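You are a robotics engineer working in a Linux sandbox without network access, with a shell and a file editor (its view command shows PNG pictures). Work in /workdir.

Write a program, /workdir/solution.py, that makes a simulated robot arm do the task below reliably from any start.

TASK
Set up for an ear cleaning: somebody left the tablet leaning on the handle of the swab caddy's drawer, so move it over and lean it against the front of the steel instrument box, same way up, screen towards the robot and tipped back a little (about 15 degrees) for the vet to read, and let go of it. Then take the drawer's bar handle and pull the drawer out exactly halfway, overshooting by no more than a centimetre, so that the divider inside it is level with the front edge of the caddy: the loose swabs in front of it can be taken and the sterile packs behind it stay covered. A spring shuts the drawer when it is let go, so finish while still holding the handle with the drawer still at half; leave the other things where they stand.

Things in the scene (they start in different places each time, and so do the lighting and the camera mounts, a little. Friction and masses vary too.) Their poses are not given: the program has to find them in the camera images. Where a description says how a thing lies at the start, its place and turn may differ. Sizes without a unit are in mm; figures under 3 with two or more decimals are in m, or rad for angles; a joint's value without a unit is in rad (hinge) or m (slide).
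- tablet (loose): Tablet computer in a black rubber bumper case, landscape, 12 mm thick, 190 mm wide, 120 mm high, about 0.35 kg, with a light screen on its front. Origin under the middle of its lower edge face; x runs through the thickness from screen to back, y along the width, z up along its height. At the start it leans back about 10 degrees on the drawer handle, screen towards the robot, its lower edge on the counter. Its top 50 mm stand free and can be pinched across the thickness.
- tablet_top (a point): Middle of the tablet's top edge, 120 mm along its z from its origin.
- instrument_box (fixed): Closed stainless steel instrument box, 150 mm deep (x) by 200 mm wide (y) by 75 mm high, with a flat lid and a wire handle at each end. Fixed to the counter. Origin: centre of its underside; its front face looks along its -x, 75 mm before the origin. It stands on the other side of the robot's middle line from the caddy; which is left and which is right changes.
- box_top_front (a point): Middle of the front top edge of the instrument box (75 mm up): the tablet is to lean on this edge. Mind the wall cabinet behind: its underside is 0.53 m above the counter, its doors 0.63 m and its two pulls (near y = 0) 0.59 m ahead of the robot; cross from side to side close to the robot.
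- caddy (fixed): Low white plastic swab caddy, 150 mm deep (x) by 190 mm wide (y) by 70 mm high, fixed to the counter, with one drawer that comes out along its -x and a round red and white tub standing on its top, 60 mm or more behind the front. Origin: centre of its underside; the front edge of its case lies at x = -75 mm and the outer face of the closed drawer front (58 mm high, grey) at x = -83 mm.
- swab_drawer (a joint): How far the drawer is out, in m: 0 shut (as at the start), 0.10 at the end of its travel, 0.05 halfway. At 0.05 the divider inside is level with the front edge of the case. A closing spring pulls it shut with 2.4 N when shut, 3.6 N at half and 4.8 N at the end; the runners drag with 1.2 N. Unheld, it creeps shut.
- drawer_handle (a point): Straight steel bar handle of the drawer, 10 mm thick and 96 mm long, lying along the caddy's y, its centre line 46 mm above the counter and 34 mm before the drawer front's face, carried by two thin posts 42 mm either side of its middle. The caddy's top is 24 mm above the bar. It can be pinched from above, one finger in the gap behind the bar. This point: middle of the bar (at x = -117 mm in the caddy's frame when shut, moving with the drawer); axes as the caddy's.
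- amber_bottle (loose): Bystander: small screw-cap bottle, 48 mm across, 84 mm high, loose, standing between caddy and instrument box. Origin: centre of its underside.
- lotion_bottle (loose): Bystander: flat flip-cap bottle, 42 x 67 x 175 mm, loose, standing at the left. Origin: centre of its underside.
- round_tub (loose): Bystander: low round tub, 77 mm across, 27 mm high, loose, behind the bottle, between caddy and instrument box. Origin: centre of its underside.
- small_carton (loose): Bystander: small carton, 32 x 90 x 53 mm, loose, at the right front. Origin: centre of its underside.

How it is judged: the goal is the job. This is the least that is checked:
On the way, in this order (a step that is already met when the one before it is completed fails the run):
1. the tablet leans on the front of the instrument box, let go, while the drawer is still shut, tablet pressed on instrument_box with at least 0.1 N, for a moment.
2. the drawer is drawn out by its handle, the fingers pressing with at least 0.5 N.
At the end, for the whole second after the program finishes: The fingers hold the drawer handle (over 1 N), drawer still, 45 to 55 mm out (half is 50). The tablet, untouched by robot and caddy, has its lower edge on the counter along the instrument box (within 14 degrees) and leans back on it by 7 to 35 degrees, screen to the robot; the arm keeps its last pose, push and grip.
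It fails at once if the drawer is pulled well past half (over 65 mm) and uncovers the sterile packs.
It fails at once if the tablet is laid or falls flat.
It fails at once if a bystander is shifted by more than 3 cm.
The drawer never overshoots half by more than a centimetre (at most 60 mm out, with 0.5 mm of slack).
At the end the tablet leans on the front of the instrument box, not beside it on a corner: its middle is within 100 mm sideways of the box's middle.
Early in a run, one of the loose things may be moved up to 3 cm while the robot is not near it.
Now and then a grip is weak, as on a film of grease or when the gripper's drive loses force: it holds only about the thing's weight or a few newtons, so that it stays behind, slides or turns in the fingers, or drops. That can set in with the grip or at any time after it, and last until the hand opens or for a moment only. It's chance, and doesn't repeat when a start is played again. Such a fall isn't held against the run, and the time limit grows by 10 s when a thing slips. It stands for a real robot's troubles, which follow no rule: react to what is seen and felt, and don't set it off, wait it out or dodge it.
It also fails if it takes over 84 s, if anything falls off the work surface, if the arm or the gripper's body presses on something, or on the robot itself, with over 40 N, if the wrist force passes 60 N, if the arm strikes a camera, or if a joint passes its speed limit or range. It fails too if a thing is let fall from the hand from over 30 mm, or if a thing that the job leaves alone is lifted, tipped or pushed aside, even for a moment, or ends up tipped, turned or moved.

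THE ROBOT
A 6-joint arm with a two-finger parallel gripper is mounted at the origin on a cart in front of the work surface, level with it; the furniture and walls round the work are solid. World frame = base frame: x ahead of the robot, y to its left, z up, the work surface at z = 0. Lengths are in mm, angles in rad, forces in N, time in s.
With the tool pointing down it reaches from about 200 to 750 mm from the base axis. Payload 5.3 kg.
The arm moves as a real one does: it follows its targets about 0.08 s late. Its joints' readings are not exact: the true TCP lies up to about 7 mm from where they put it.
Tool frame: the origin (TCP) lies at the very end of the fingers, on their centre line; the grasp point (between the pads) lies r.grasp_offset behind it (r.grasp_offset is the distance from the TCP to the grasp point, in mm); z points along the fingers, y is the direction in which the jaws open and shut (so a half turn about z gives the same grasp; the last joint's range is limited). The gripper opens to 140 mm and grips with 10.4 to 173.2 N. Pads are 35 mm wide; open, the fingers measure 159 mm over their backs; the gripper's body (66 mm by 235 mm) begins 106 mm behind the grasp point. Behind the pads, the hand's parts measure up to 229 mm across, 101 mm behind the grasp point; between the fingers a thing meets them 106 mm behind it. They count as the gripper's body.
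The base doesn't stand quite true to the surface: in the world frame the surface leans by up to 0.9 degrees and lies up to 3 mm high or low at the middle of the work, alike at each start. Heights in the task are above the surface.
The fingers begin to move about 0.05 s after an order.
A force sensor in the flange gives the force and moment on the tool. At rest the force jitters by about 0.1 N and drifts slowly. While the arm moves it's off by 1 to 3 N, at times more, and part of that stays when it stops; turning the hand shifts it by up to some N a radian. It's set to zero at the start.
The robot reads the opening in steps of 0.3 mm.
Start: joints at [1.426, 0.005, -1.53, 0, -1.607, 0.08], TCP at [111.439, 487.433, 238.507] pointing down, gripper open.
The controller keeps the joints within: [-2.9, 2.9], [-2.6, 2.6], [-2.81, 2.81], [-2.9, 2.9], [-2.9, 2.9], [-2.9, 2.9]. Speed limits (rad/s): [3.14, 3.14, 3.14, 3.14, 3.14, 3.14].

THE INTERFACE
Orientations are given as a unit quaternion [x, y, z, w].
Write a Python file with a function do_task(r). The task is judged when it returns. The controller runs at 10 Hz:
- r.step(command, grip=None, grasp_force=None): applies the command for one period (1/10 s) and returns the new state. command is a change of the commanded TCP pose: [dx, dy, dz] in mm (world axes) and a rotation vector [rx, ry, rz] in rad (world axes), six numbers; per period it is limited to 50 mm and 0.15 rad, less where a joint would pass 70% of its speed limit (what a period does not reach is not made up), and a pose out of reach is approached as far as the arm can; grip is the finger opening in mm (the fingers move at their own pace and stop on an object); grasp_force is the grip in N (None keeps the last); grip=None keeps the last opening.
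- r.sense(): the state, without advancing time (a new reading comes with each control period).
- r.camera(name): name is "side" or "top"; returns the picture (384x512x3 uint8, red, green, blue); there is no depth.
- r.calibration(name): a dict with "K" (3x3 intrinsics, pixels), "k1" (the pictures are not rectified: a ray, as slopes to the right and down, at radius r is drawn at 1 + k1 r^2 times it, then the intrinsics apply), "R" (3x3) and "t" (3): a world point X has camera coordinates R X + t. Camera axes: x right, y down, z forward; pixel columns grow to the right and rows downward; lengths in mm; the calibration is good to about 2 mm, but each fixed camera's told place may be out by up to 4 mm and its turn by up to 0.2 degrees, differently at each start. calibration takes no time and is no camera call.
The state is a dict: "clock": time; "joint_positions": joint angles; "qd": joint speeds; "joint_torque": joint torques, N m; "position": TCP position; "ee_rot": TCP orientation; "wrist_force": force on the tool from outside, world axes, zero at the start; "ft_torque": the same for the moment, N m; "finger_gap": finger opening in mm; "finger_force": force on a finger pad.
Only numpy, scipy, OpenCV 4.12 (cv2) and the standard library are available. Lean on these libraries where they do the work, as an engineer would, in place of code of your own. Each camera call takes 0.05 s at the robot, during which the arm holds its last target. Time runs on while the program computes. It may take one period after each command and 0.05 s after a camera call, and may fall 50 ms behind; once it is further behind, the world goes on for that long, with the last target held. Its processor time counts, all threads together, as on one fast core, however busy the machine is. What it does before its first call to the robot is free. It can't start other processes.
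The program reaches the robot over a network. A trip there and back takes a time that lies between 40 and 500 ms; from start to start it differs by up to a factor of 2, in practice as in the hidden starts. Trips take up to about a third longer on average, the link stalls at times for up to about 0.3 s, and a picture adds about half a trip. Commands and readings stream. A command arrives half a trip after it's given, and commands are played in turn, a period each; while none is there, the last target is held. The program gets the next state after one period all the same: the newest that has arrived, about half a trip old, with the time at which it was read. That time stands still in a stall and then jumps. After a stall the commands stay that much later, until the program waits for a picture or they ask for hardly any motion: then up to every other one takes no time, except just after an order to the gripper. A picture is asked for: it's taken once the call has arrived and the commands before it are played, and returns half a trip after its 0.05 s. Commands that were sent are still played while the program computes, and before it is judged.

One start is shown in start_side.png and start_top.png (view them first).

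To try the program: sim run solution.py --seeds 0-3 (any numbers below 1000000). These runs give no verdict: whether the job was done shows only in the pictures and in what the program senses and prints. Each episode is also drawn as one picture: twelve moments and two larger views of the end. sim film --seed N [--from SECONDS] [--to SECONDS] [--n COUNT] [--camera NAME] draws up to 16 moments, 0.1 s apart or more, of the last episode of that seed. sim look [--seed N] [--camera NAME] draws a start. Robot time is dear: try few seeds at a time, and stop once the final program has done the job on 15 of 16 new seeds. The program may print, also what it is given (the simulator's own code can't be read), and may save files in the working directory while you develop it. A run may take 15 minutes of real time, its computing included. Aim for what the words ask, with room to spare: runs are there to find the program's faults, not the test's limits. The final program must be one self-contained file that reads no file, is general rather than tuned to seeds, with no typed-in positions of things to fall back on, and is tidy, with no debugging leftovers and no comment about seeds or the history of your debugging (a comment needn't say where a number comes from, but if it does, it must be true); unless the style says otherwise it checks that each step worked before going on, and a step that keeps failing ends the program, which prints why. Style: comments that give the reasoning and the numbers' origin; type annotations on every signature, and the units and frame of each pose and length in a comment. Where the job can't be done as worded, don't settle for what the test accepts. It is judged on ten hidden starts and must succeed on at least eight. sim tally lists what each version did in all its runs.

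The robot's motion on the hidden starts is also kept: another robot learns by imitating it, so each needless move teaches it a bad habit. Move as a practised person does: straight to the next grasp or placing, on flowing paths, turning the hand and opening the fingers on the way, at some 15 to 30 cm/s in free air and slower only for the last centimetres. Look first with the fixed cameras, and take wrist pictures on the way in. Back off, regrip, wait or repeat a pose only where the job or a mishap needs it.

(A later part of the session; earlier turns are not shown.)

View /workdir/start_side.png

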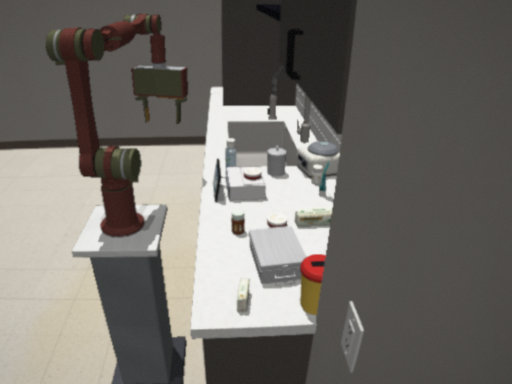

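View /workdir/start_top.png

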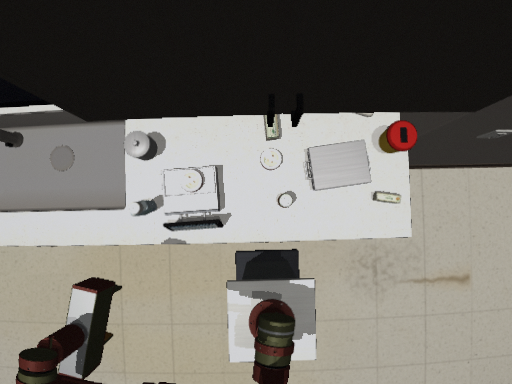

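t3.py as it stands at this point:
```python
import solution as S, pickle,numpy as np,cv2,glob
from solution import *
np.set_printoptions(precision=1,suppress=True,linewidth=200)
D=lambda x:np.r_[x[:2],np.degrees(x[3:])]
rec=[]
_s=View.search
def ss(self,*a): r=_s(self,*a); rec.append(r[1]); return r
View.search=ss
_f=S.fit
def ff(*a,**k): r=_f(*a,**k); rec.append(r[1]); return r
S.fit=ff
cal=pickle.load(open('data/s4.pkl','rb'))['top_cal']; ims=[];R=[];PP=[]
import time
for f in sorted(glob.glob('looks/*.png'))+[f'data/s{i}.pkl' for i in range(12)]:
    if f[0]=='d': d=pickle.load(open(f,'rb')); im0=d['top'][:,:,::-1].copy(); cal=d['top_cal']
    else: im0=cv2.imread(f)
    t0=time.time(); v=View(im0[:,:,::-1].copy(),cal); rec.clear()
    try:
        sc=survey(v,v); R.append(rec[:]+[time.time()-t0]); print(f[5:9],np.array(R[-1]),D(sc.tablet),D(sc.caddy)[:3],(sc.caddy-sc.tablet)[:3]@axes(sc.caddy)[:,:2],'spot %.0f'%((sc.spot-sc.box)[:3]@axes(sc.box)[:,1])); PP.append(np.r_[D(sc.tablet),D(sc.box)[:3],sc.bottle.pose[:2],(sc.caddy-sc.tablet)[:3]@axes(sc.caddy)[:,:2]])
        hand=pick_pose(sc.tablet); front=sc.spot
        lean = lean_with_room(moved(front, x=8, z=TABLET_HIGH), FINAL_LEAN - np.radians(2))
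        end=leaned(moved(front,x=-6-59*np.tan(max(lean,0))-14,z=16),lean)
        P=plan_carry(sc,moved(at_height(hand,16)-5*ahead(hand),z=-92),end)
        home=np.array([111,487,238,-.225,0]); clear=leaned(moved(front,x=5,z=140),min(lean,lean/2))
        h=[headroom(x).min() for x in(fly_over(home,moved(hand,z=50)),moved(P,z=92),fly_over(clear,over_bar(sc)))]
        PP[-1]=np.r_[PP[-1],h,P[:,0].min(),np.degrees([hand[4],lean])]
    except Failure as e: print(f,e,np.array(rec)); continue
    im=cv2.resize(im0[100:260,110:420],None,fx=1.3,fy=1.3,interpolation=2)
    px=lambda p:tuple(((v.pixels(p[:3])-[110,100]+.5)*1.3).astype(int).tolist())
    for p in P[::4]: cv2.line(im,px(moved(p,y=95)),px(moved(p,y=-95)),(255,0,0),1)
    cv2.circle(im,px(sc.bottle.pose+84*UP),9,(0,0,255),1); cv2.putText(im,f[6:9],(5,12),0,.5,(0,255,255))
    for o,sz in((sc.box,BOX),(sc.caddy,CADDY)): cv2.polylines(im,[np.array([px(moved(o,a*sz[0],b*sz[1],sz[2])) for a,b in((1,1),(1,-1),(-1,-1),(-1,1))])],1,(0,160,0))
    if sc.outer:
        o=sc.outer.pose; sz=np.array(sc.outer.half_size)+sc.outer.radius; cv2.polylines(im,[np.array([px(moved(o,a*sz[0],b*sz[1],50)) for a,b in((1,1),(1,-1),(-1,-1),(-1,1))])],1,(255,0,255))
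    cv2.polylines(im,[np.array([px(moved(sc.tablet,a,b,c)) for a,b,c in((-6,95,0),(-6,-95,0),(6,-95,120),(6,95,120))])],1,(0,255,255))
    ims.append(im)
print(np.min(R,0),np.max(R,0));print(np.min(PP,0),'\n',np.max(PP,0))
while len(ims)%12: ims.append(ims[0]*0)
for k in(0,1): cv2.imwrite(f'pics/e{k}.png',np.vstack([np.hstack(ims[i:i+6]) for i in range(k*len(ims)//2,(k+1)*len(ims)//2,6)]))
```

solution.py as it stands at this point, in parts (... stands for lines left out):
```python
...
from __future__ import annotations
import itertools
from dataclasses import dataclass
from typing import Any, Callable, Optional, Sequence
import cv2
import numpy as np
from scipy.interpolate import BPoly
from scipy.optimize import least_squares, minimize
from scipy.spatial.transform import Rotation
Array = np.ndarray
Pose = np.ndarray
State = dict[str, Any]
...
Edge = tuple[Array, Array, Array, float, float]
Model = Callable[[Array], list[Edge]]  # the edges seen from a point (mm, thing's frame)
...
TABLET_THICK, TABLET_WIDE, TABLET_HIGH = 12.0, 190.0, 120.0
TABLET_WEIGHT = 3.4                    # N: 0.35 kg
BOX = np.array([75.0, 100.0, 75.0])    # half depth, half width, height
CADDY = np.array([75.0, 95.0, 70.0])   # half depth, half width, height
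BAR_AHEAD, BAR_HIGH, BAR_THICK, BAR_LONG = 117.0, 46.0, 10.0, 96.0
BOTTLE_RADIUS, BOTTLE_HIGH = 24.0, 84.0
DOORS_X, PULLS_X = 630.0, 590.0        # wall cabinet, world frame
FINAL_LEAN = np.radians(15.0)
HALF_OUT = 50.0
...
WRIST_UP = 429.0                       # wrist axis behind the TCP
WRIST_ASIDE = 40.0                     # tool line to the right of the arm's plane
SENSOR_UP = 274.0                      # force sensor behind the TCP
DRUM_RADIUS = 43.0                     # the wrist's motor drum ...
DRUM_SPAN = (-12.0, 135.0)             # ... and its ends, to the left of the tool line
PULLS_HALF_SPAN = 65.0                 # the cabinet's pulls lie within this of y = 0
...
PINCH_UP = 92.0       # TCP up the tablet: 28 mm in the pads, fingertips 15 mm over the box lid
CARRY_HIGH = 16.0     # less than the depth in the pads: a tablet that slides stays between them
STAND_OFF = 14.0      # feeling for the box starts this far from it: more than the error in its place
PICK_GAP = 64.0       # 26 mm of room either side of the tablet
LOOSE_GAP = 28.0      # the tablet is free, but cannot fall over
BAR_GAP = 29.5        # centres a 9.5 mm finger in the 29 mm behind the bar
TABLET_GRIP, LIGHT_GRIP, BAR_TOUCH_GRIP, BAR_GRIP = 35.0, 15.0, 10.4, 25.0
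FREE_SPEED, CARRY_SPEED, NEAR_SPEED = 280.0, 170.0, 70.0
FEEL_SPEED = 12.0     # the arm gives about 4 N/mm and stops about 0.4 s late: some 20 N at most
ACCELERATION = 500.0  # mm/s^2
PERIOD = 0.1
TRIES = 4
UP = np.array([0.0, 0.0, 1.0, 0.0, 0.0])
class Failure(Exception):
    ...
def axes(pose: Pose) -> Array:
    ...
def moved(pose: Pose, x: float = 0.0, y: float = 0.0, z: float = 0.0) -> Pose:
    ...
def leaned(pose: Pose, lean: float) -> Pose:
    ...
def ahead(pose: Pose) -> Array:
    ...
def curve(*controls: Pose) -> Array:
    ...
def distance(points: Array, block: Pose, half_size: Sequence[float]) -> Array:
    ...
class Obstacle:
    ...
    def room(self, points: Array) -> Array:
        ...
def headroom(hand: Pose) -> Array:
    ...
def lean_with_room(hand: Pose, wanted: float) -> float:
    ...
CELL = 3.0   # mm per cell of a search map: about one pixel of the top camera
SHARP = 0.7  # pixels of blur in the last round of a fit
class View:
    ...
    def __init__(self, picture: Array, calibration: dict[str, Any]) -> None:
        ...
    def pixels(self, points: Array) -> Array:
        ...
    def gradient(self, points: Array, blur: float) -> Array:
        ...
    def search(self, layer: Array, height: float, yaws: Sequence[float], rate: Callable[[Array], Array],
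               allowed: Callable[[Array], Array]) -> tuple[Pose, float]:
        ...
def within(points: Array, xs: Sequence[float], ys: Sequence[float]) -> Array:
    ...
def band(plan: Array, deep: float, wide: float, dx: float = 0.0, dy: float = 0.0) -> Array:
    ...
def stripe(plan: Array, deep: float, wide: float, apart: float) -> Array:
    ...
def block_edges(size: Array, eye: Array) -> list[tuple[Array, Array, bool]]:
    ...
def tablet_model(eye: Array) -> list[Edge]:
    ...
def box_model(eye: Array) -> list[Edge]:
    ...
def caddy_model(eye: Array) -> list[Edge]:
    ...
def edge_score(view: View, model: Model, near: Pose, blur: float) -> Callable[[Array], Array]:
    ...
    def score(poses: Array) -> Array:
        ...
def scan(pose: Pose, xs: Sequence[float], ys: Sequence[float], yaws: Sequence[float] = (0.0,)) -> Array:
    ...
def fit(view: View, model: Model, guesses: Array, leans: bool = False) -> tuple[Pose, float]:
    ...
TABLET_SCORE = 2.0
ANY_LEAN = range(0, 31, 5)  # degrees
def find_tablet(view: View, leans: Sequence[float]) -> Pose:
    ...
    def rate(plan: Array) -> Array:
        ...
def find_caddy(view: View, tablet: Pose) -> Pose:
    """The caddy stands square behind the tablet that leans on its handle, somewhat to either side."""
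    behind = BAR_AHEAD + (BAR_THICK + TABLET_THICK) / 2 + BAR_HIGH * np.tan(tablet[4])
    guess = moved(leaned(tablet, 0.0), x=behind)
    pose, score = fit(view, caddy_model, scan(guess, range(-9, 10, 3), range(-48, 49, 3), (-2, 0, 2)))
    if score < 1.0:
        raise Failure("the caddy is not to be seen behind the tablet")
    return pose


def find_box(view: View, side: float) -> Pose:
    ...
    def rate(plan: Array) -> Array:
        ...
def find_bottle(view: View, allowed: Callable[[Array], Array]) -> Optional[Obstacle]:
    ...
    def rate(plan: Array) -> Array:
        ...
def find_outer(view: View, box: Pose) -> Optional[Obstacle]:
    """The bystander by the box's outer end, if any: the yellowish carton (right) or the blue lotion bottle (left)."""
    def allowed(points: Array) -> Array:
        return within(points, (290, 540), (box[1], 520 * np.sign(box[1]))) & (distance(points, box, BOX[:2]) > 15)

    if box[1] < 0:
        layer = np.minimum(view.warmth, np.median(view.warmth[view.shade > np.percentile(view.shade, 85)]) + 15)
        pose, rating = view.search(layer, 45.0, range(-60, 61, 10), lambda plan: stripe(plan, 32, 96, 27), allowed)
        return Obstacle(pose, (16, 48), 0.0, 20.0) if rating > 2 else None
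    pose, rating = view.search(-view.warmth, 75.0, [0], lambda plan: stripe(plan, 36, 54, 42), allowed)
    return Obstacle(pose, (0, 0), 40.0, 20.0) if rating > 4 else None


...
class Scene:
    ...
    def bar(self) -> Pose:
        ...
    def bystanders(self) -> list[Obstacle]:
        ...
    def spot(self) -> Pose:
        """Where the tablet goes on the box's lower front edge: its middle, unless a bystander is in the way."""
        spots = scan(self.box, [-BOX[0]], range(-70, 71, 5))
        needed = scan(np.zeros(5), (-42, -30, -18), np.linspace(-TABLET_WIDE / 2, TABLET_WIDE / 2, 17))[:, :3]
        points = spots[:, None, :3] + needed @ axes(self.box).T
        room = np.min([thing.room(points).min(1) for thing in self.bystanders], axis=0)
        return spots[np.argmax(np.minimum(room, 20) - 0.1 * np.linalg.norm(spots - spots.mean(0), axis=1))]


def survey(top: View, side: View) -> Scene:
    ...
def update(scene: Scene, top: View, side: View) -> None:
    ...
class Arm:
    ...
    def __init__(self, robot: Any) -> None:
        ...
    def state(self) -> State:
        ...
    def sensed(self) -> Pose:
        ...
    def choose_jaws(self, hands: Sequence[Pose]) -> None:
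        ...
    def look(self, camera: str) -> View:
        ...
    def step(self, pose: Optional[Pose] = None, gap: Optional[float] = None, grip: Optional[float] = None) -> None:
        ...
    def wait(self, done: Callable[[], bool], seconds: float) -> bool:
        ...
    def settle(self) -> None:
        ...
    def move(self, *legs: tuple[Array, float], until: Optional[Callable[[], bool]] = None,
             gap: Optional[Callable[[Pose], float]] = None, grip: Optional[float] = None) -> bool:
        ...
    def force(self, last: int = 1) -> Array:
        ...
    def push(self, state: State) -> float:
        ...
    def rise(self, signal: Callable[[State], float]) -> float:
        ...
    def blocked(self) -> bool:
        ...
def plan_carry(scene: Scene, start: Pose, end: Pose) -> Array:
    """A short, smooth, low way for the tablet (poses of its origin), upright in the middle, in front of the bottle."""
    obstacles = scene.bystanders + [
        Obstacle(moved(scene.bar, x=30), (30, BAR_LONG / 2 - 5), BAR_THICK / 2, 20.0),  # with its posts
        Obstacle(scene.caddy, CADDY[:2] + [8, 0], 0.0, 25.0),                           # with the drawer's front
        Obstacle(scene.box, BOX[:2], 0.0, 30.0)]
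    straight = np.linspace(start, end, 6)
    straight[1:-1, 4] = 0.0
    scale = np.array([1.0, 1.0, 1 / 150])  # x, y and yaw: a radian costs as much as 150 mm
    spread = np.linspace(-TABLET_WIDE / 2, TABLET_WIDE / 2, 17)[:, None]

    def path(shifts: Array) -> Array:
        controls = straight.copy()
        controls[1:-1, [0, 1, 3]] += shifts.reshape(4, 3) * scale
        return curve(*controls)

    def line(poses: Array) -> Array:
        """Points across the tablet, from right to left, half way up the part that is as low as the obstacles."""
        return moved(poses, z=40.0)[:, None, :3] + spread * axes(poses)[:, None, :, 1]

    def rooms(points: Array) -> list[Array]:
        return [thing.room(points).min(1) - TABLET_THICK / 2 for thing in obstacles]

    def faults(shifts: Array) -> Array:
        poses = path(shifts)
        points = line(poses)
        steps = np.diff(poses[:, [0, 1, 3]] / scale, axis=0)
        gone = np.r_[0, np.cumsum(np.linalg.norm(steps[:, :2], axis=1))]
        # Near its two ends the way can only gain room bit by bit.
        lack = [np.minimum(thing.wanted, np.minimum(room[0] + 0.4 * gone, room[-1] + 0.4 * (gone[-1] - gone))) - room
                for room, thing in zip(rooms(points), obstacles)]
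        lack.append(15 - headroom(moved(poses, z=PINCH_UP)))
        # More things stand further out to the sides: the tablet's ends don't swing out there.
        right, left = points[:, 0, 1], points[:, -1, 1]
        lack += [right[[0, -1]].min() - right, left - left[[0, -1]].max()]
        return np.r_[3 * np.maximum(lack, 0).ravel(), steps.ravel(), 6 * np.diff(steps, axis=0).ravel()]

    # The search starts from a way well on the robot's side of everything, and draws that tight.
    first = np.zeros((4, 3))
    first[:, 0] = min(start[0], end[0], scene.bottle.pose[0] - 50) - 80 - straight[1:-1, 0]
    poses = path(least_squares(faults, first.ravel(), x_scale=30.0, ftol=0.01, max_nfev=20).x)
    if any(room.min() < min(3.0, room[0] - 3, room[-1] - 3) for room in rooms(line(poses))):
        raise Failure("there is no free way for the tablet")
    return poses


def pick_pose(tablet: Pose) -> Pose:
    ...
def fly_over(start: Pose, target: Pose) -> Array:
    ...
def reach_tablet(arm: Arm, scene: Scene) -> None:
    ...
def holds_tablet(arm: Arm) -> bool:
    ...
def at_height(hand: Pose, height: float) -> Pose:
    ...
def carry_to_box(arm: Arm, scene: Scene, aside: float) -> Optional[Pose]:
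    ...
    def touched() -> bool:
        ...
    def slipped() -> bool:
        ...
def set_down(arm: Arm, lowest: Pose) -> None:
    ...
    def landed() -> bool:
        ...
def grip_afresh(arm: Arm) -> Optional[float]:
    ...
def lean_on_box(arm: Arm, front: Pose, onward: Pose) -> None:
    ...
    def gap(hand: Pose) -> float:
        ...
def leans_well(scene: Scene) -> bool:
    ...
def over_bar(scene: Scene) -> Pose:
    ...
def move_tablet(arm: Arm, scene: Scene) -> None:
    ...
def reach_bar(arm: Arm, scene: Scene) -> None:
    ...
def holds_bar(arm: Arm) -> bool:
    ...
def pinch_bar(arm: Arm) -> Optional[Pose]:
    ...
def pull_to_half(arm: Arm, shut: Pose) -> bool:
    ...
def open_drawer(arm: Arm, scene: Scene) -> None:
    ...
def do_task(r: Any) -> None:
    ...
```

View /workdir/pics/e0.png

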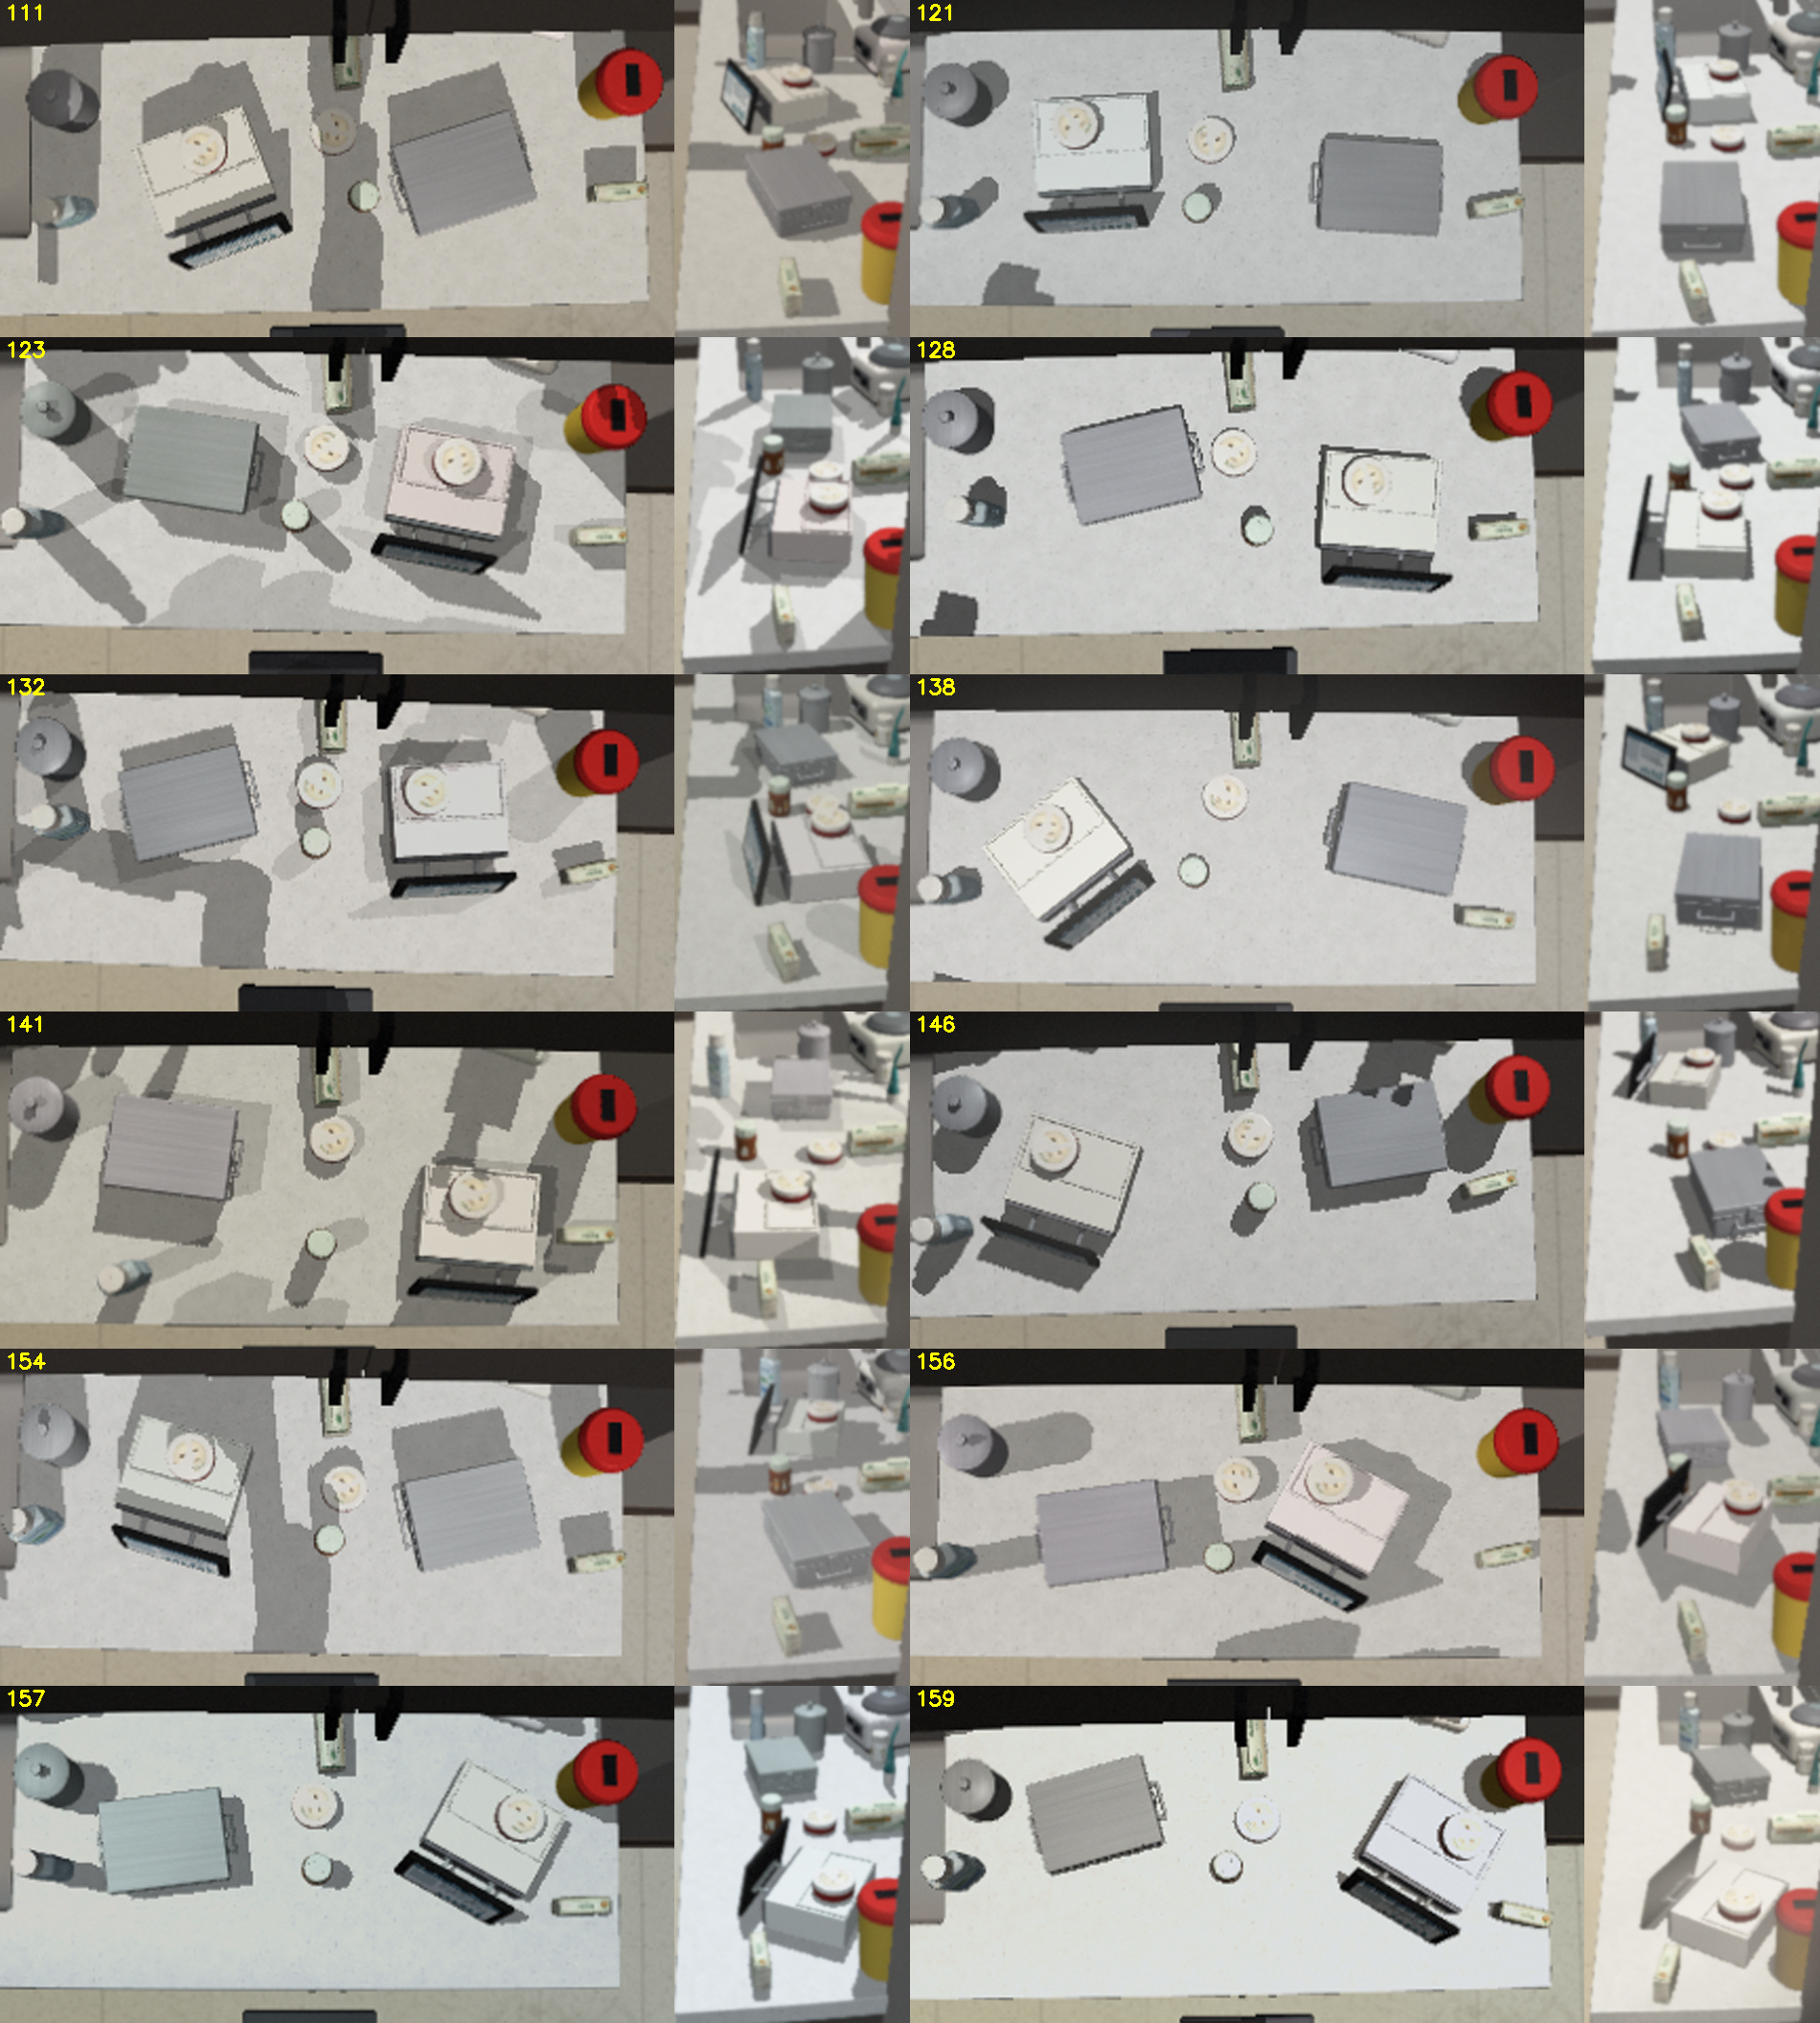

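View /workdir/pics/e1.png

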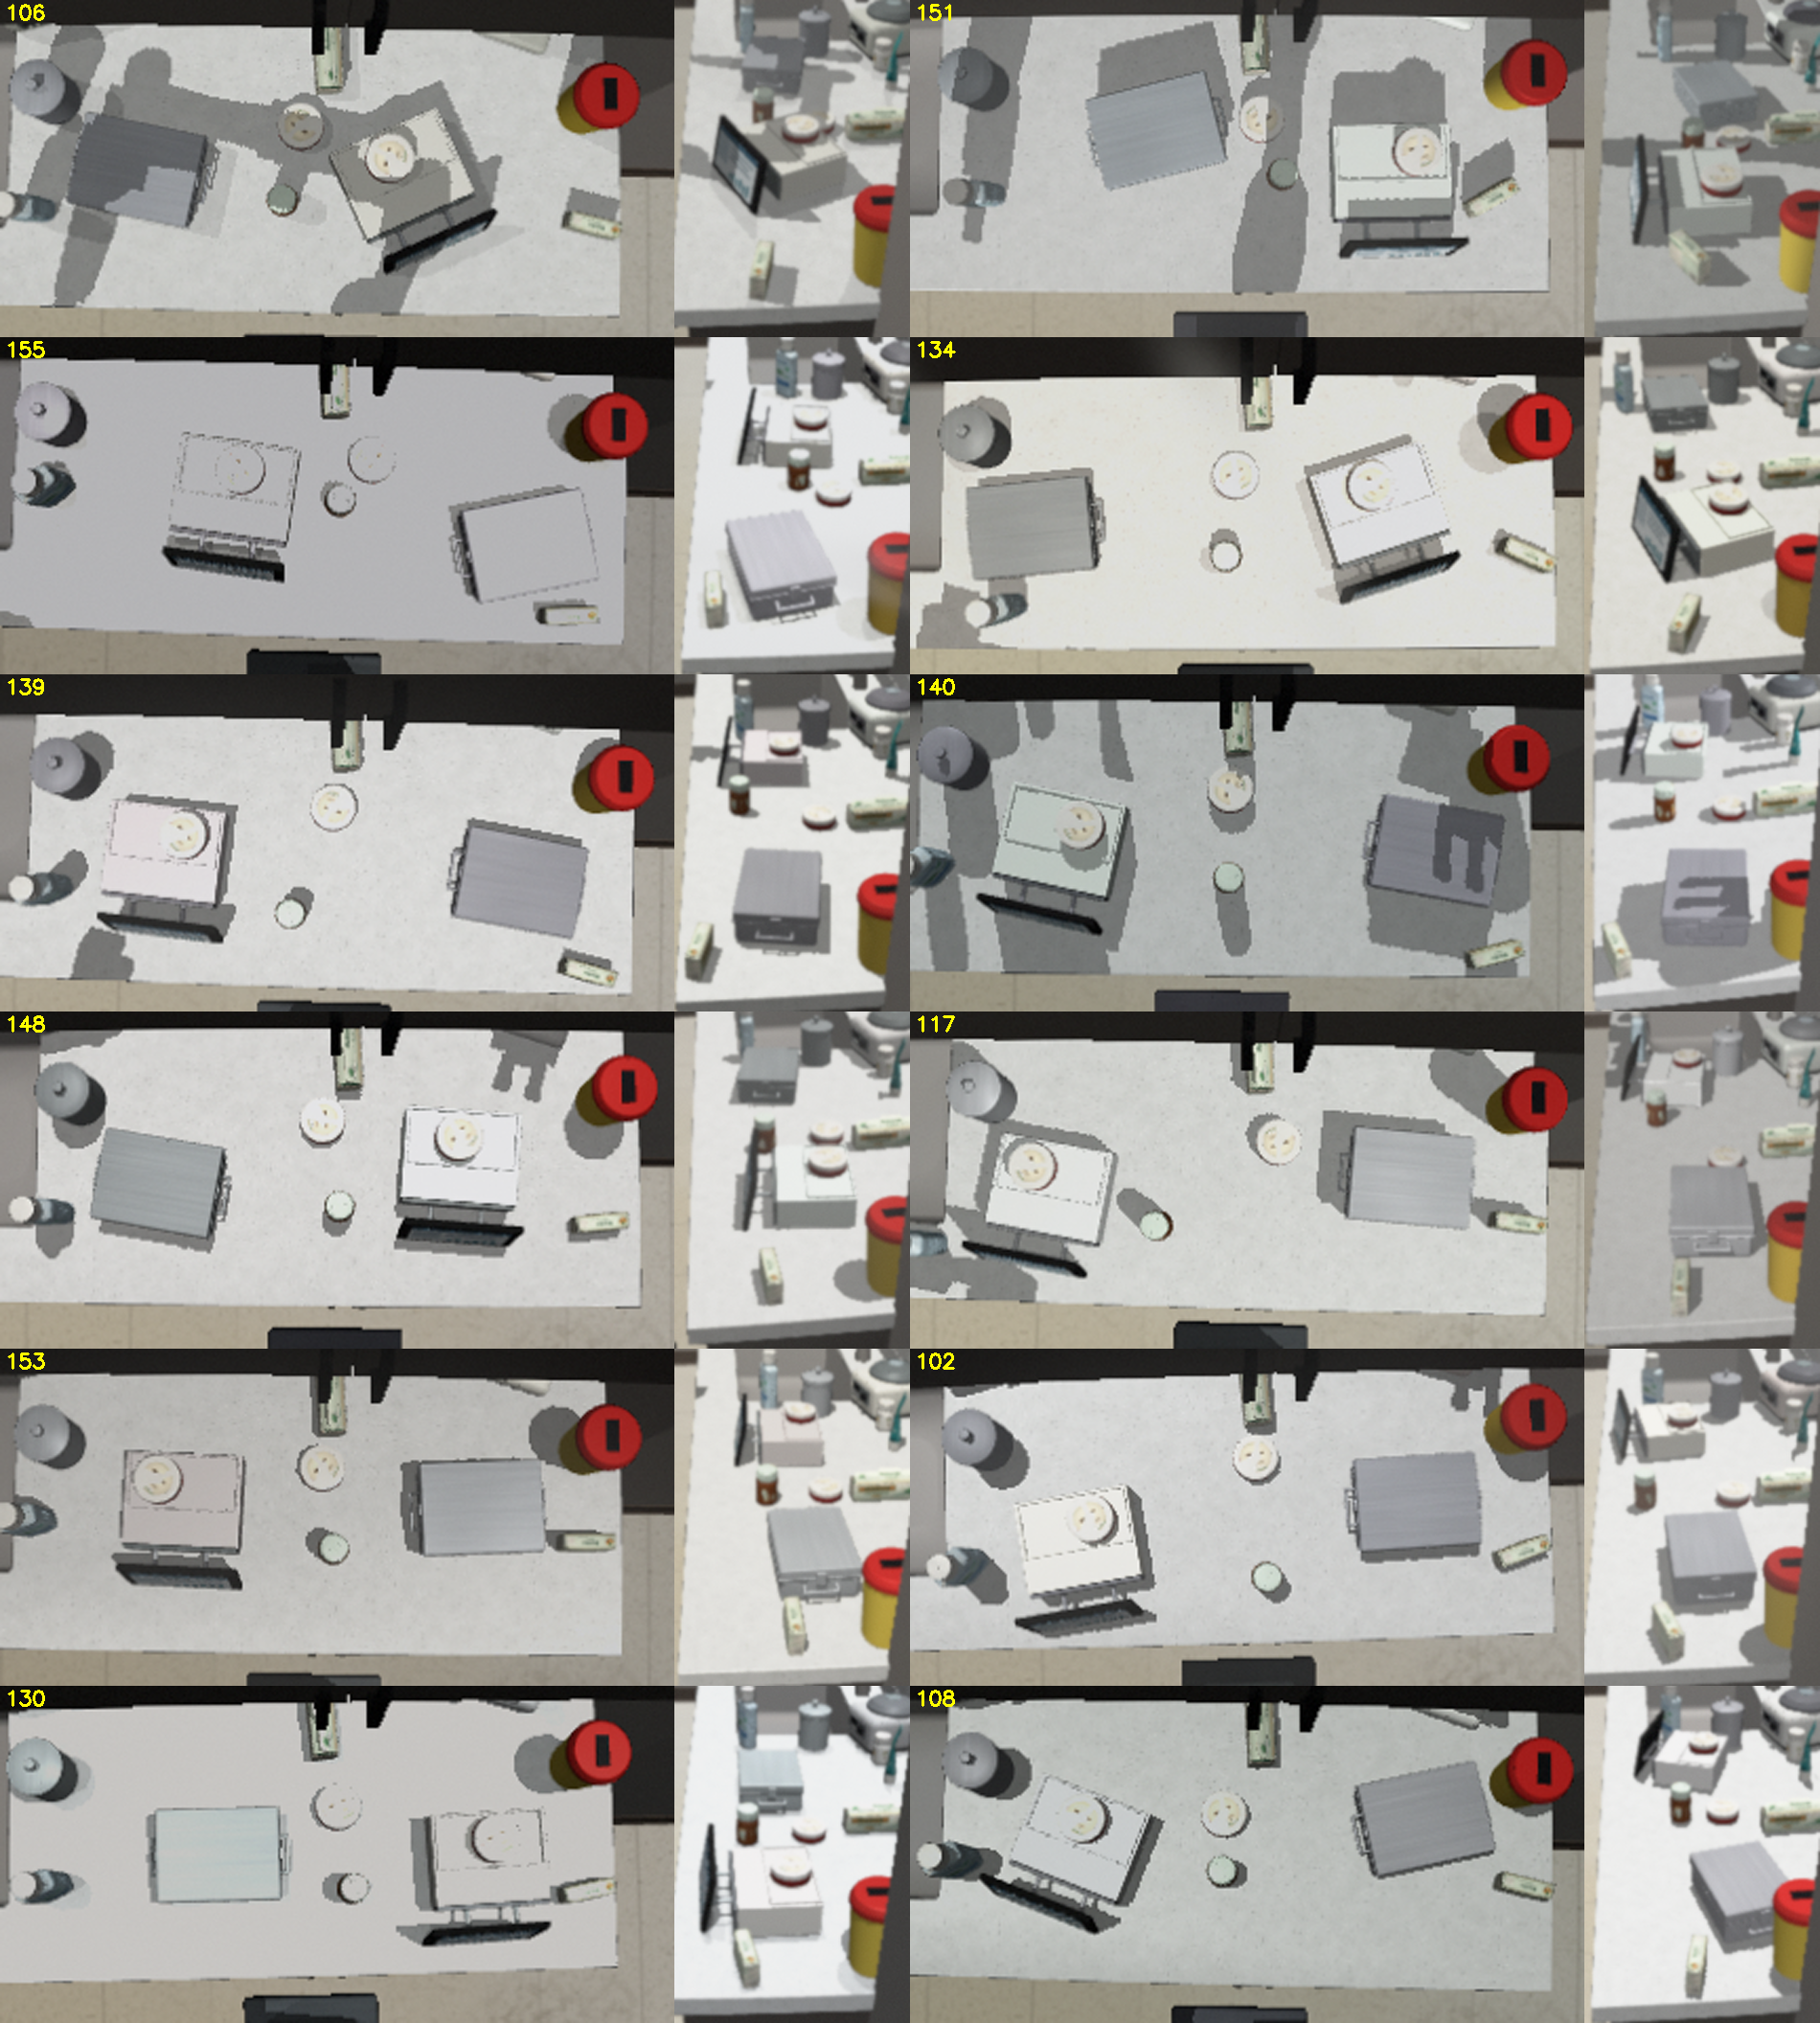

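```bash
cd /workdir; python3 - <<'E'
s=open('solution.py').read()
def rep(a,b):
    global s
    assert s.count(a)==1,a
    s=s.replace(a,b)
rep('scan(guess, range(-9, 10, 3), range(-48, 49, 3), (-2, 0, 2)))','scan(guess, (-2, 0, 2), range(-48, 49, 3), (-2, 0, 2)))')
rep('''behind the tablet")
    return pose''','''behind the tablet")
    # The drawer front has two edges 8 mm apart: the tablet settles which is which.
    off = (pose - guess) @ ahead(pose)
    return moved(pose, x=np.clip(off, -1.5, 1.5) - off)''')
rep('''        room = np.min([thing.room(points).min(1) for thing in self.bystanders], axis=0)
        return spots[np.argmax(np.minimum(room, 20) - 0.1 * np.linalg.norm(spots - spots.mean(0), axis=1))]''','''        lack = sum(np.maximum(18 - thing.room(points), 0).sum(1) for thing in self.bystanders)
        return spots[np.argmin(lack + 0.2 * np.linalg.norm(spots - spots.mean(0), axis=1))]''')
rep('range(-70, 71, 5)','range(-75, 76, 5)')
rep('Obstacle(pose, (0, 0), 40.0, 20.0)','Obstacle(pose, (0, 10), 28.0, 20.0)')
rep('room.min() < min(3.0, room[0] - 3, room[-1] - 3)','room.min() < min(0.0, room[0] - 5, room[-1] - 5)')
open('solution.py','w').write(s)
E
sed -i 's/PP.append(np.r_\[D/PP.append(0); PP[-1]=(np.r_[D/; s/np.min(PP,0)/np.min([p for p in PP if len(p)>12],0)/; s/np.max(PP,0)/np.max([p for p in PP if len(p)>12],0)/' t3.py; python3 t3.py | grep -v -e 'spot 0' -e 'spot -0'
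```

View /workdir/pics/e0.png

View /workdir/pics/e1.png

```text
/101 [177.4   6.3   2.4   1.3   1.8   6.6  10.1   0.6] [ 368.8 -209.9  -20.8   10. ] [ 487.1 -276.9  -21.4] [134.6 -19.2] spot -5
/106 [160.8   5.7   2.2   1.3   1.8   6.7  12.2   0.6] [ 391.5 -184.1   22.3   10. ] [ 515.7 -127.7   21.8] [136.3   6.3] spot -15
/108 [167.3   5.8   2.5   1.4   2.5   6.8   7.2   0.6] [444.9 315.2 -23.5  10. ] [563.2 244.8 -23.1] [136.4 -18.3] spot 20
/118 [171.2   5.6   2.2   1.3   2.2   7.1  11.9   0.6] [ 415.  -150.8   -7.2   10. ] [ 548.8 -170.9   -7.4] [135.3  -2.8] spot 5
/134 [140.8   5.2   2.3   1.3   1.6   7.3   5.7   0.5] [ 389.6 -262.8   16.    10. ] [ 523.8 -235.8   16.2] [136.4 -11.5] spot -75
/139 [99.4  4.5  2.3  1.3  1.9  6.8  6.5  0.6] [386.1 262.5  -9.   10. ] [522.  258.1  -8.6] [135.  16.] spot 25
looks/141.png there is no free way for the tablet [130.    5.1   2.6   1.2   2.2   6.5   7.2]
/155 [145.6   5.6   1.8   1.2   2.4   6.3   5.1   0.7] [424.6 159.5 -10.3  10. ] [561.4 142.7 -10.1] [137.6   7.5] spot 75
[72.7  3.5  1.5  1.2  0.9  5.4  3.4  0.3] [184.4   6.7   3.    1.4   2.7   7.5  16.7   0.7]
[ 349.3 -314.2  -36.2   10.   447.6 -332.3  -16.8  413.5  -79.5  134.6  -20.5   12.1   12.     5.7  308.4    3.3   -6. ] 
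 [490.1 336.6  36.8  10.  615.4 327.3  16.1 539.5 124.5 137.6  23.1 151.6  74.5  98.1 439.8   8.3  13. ]
```

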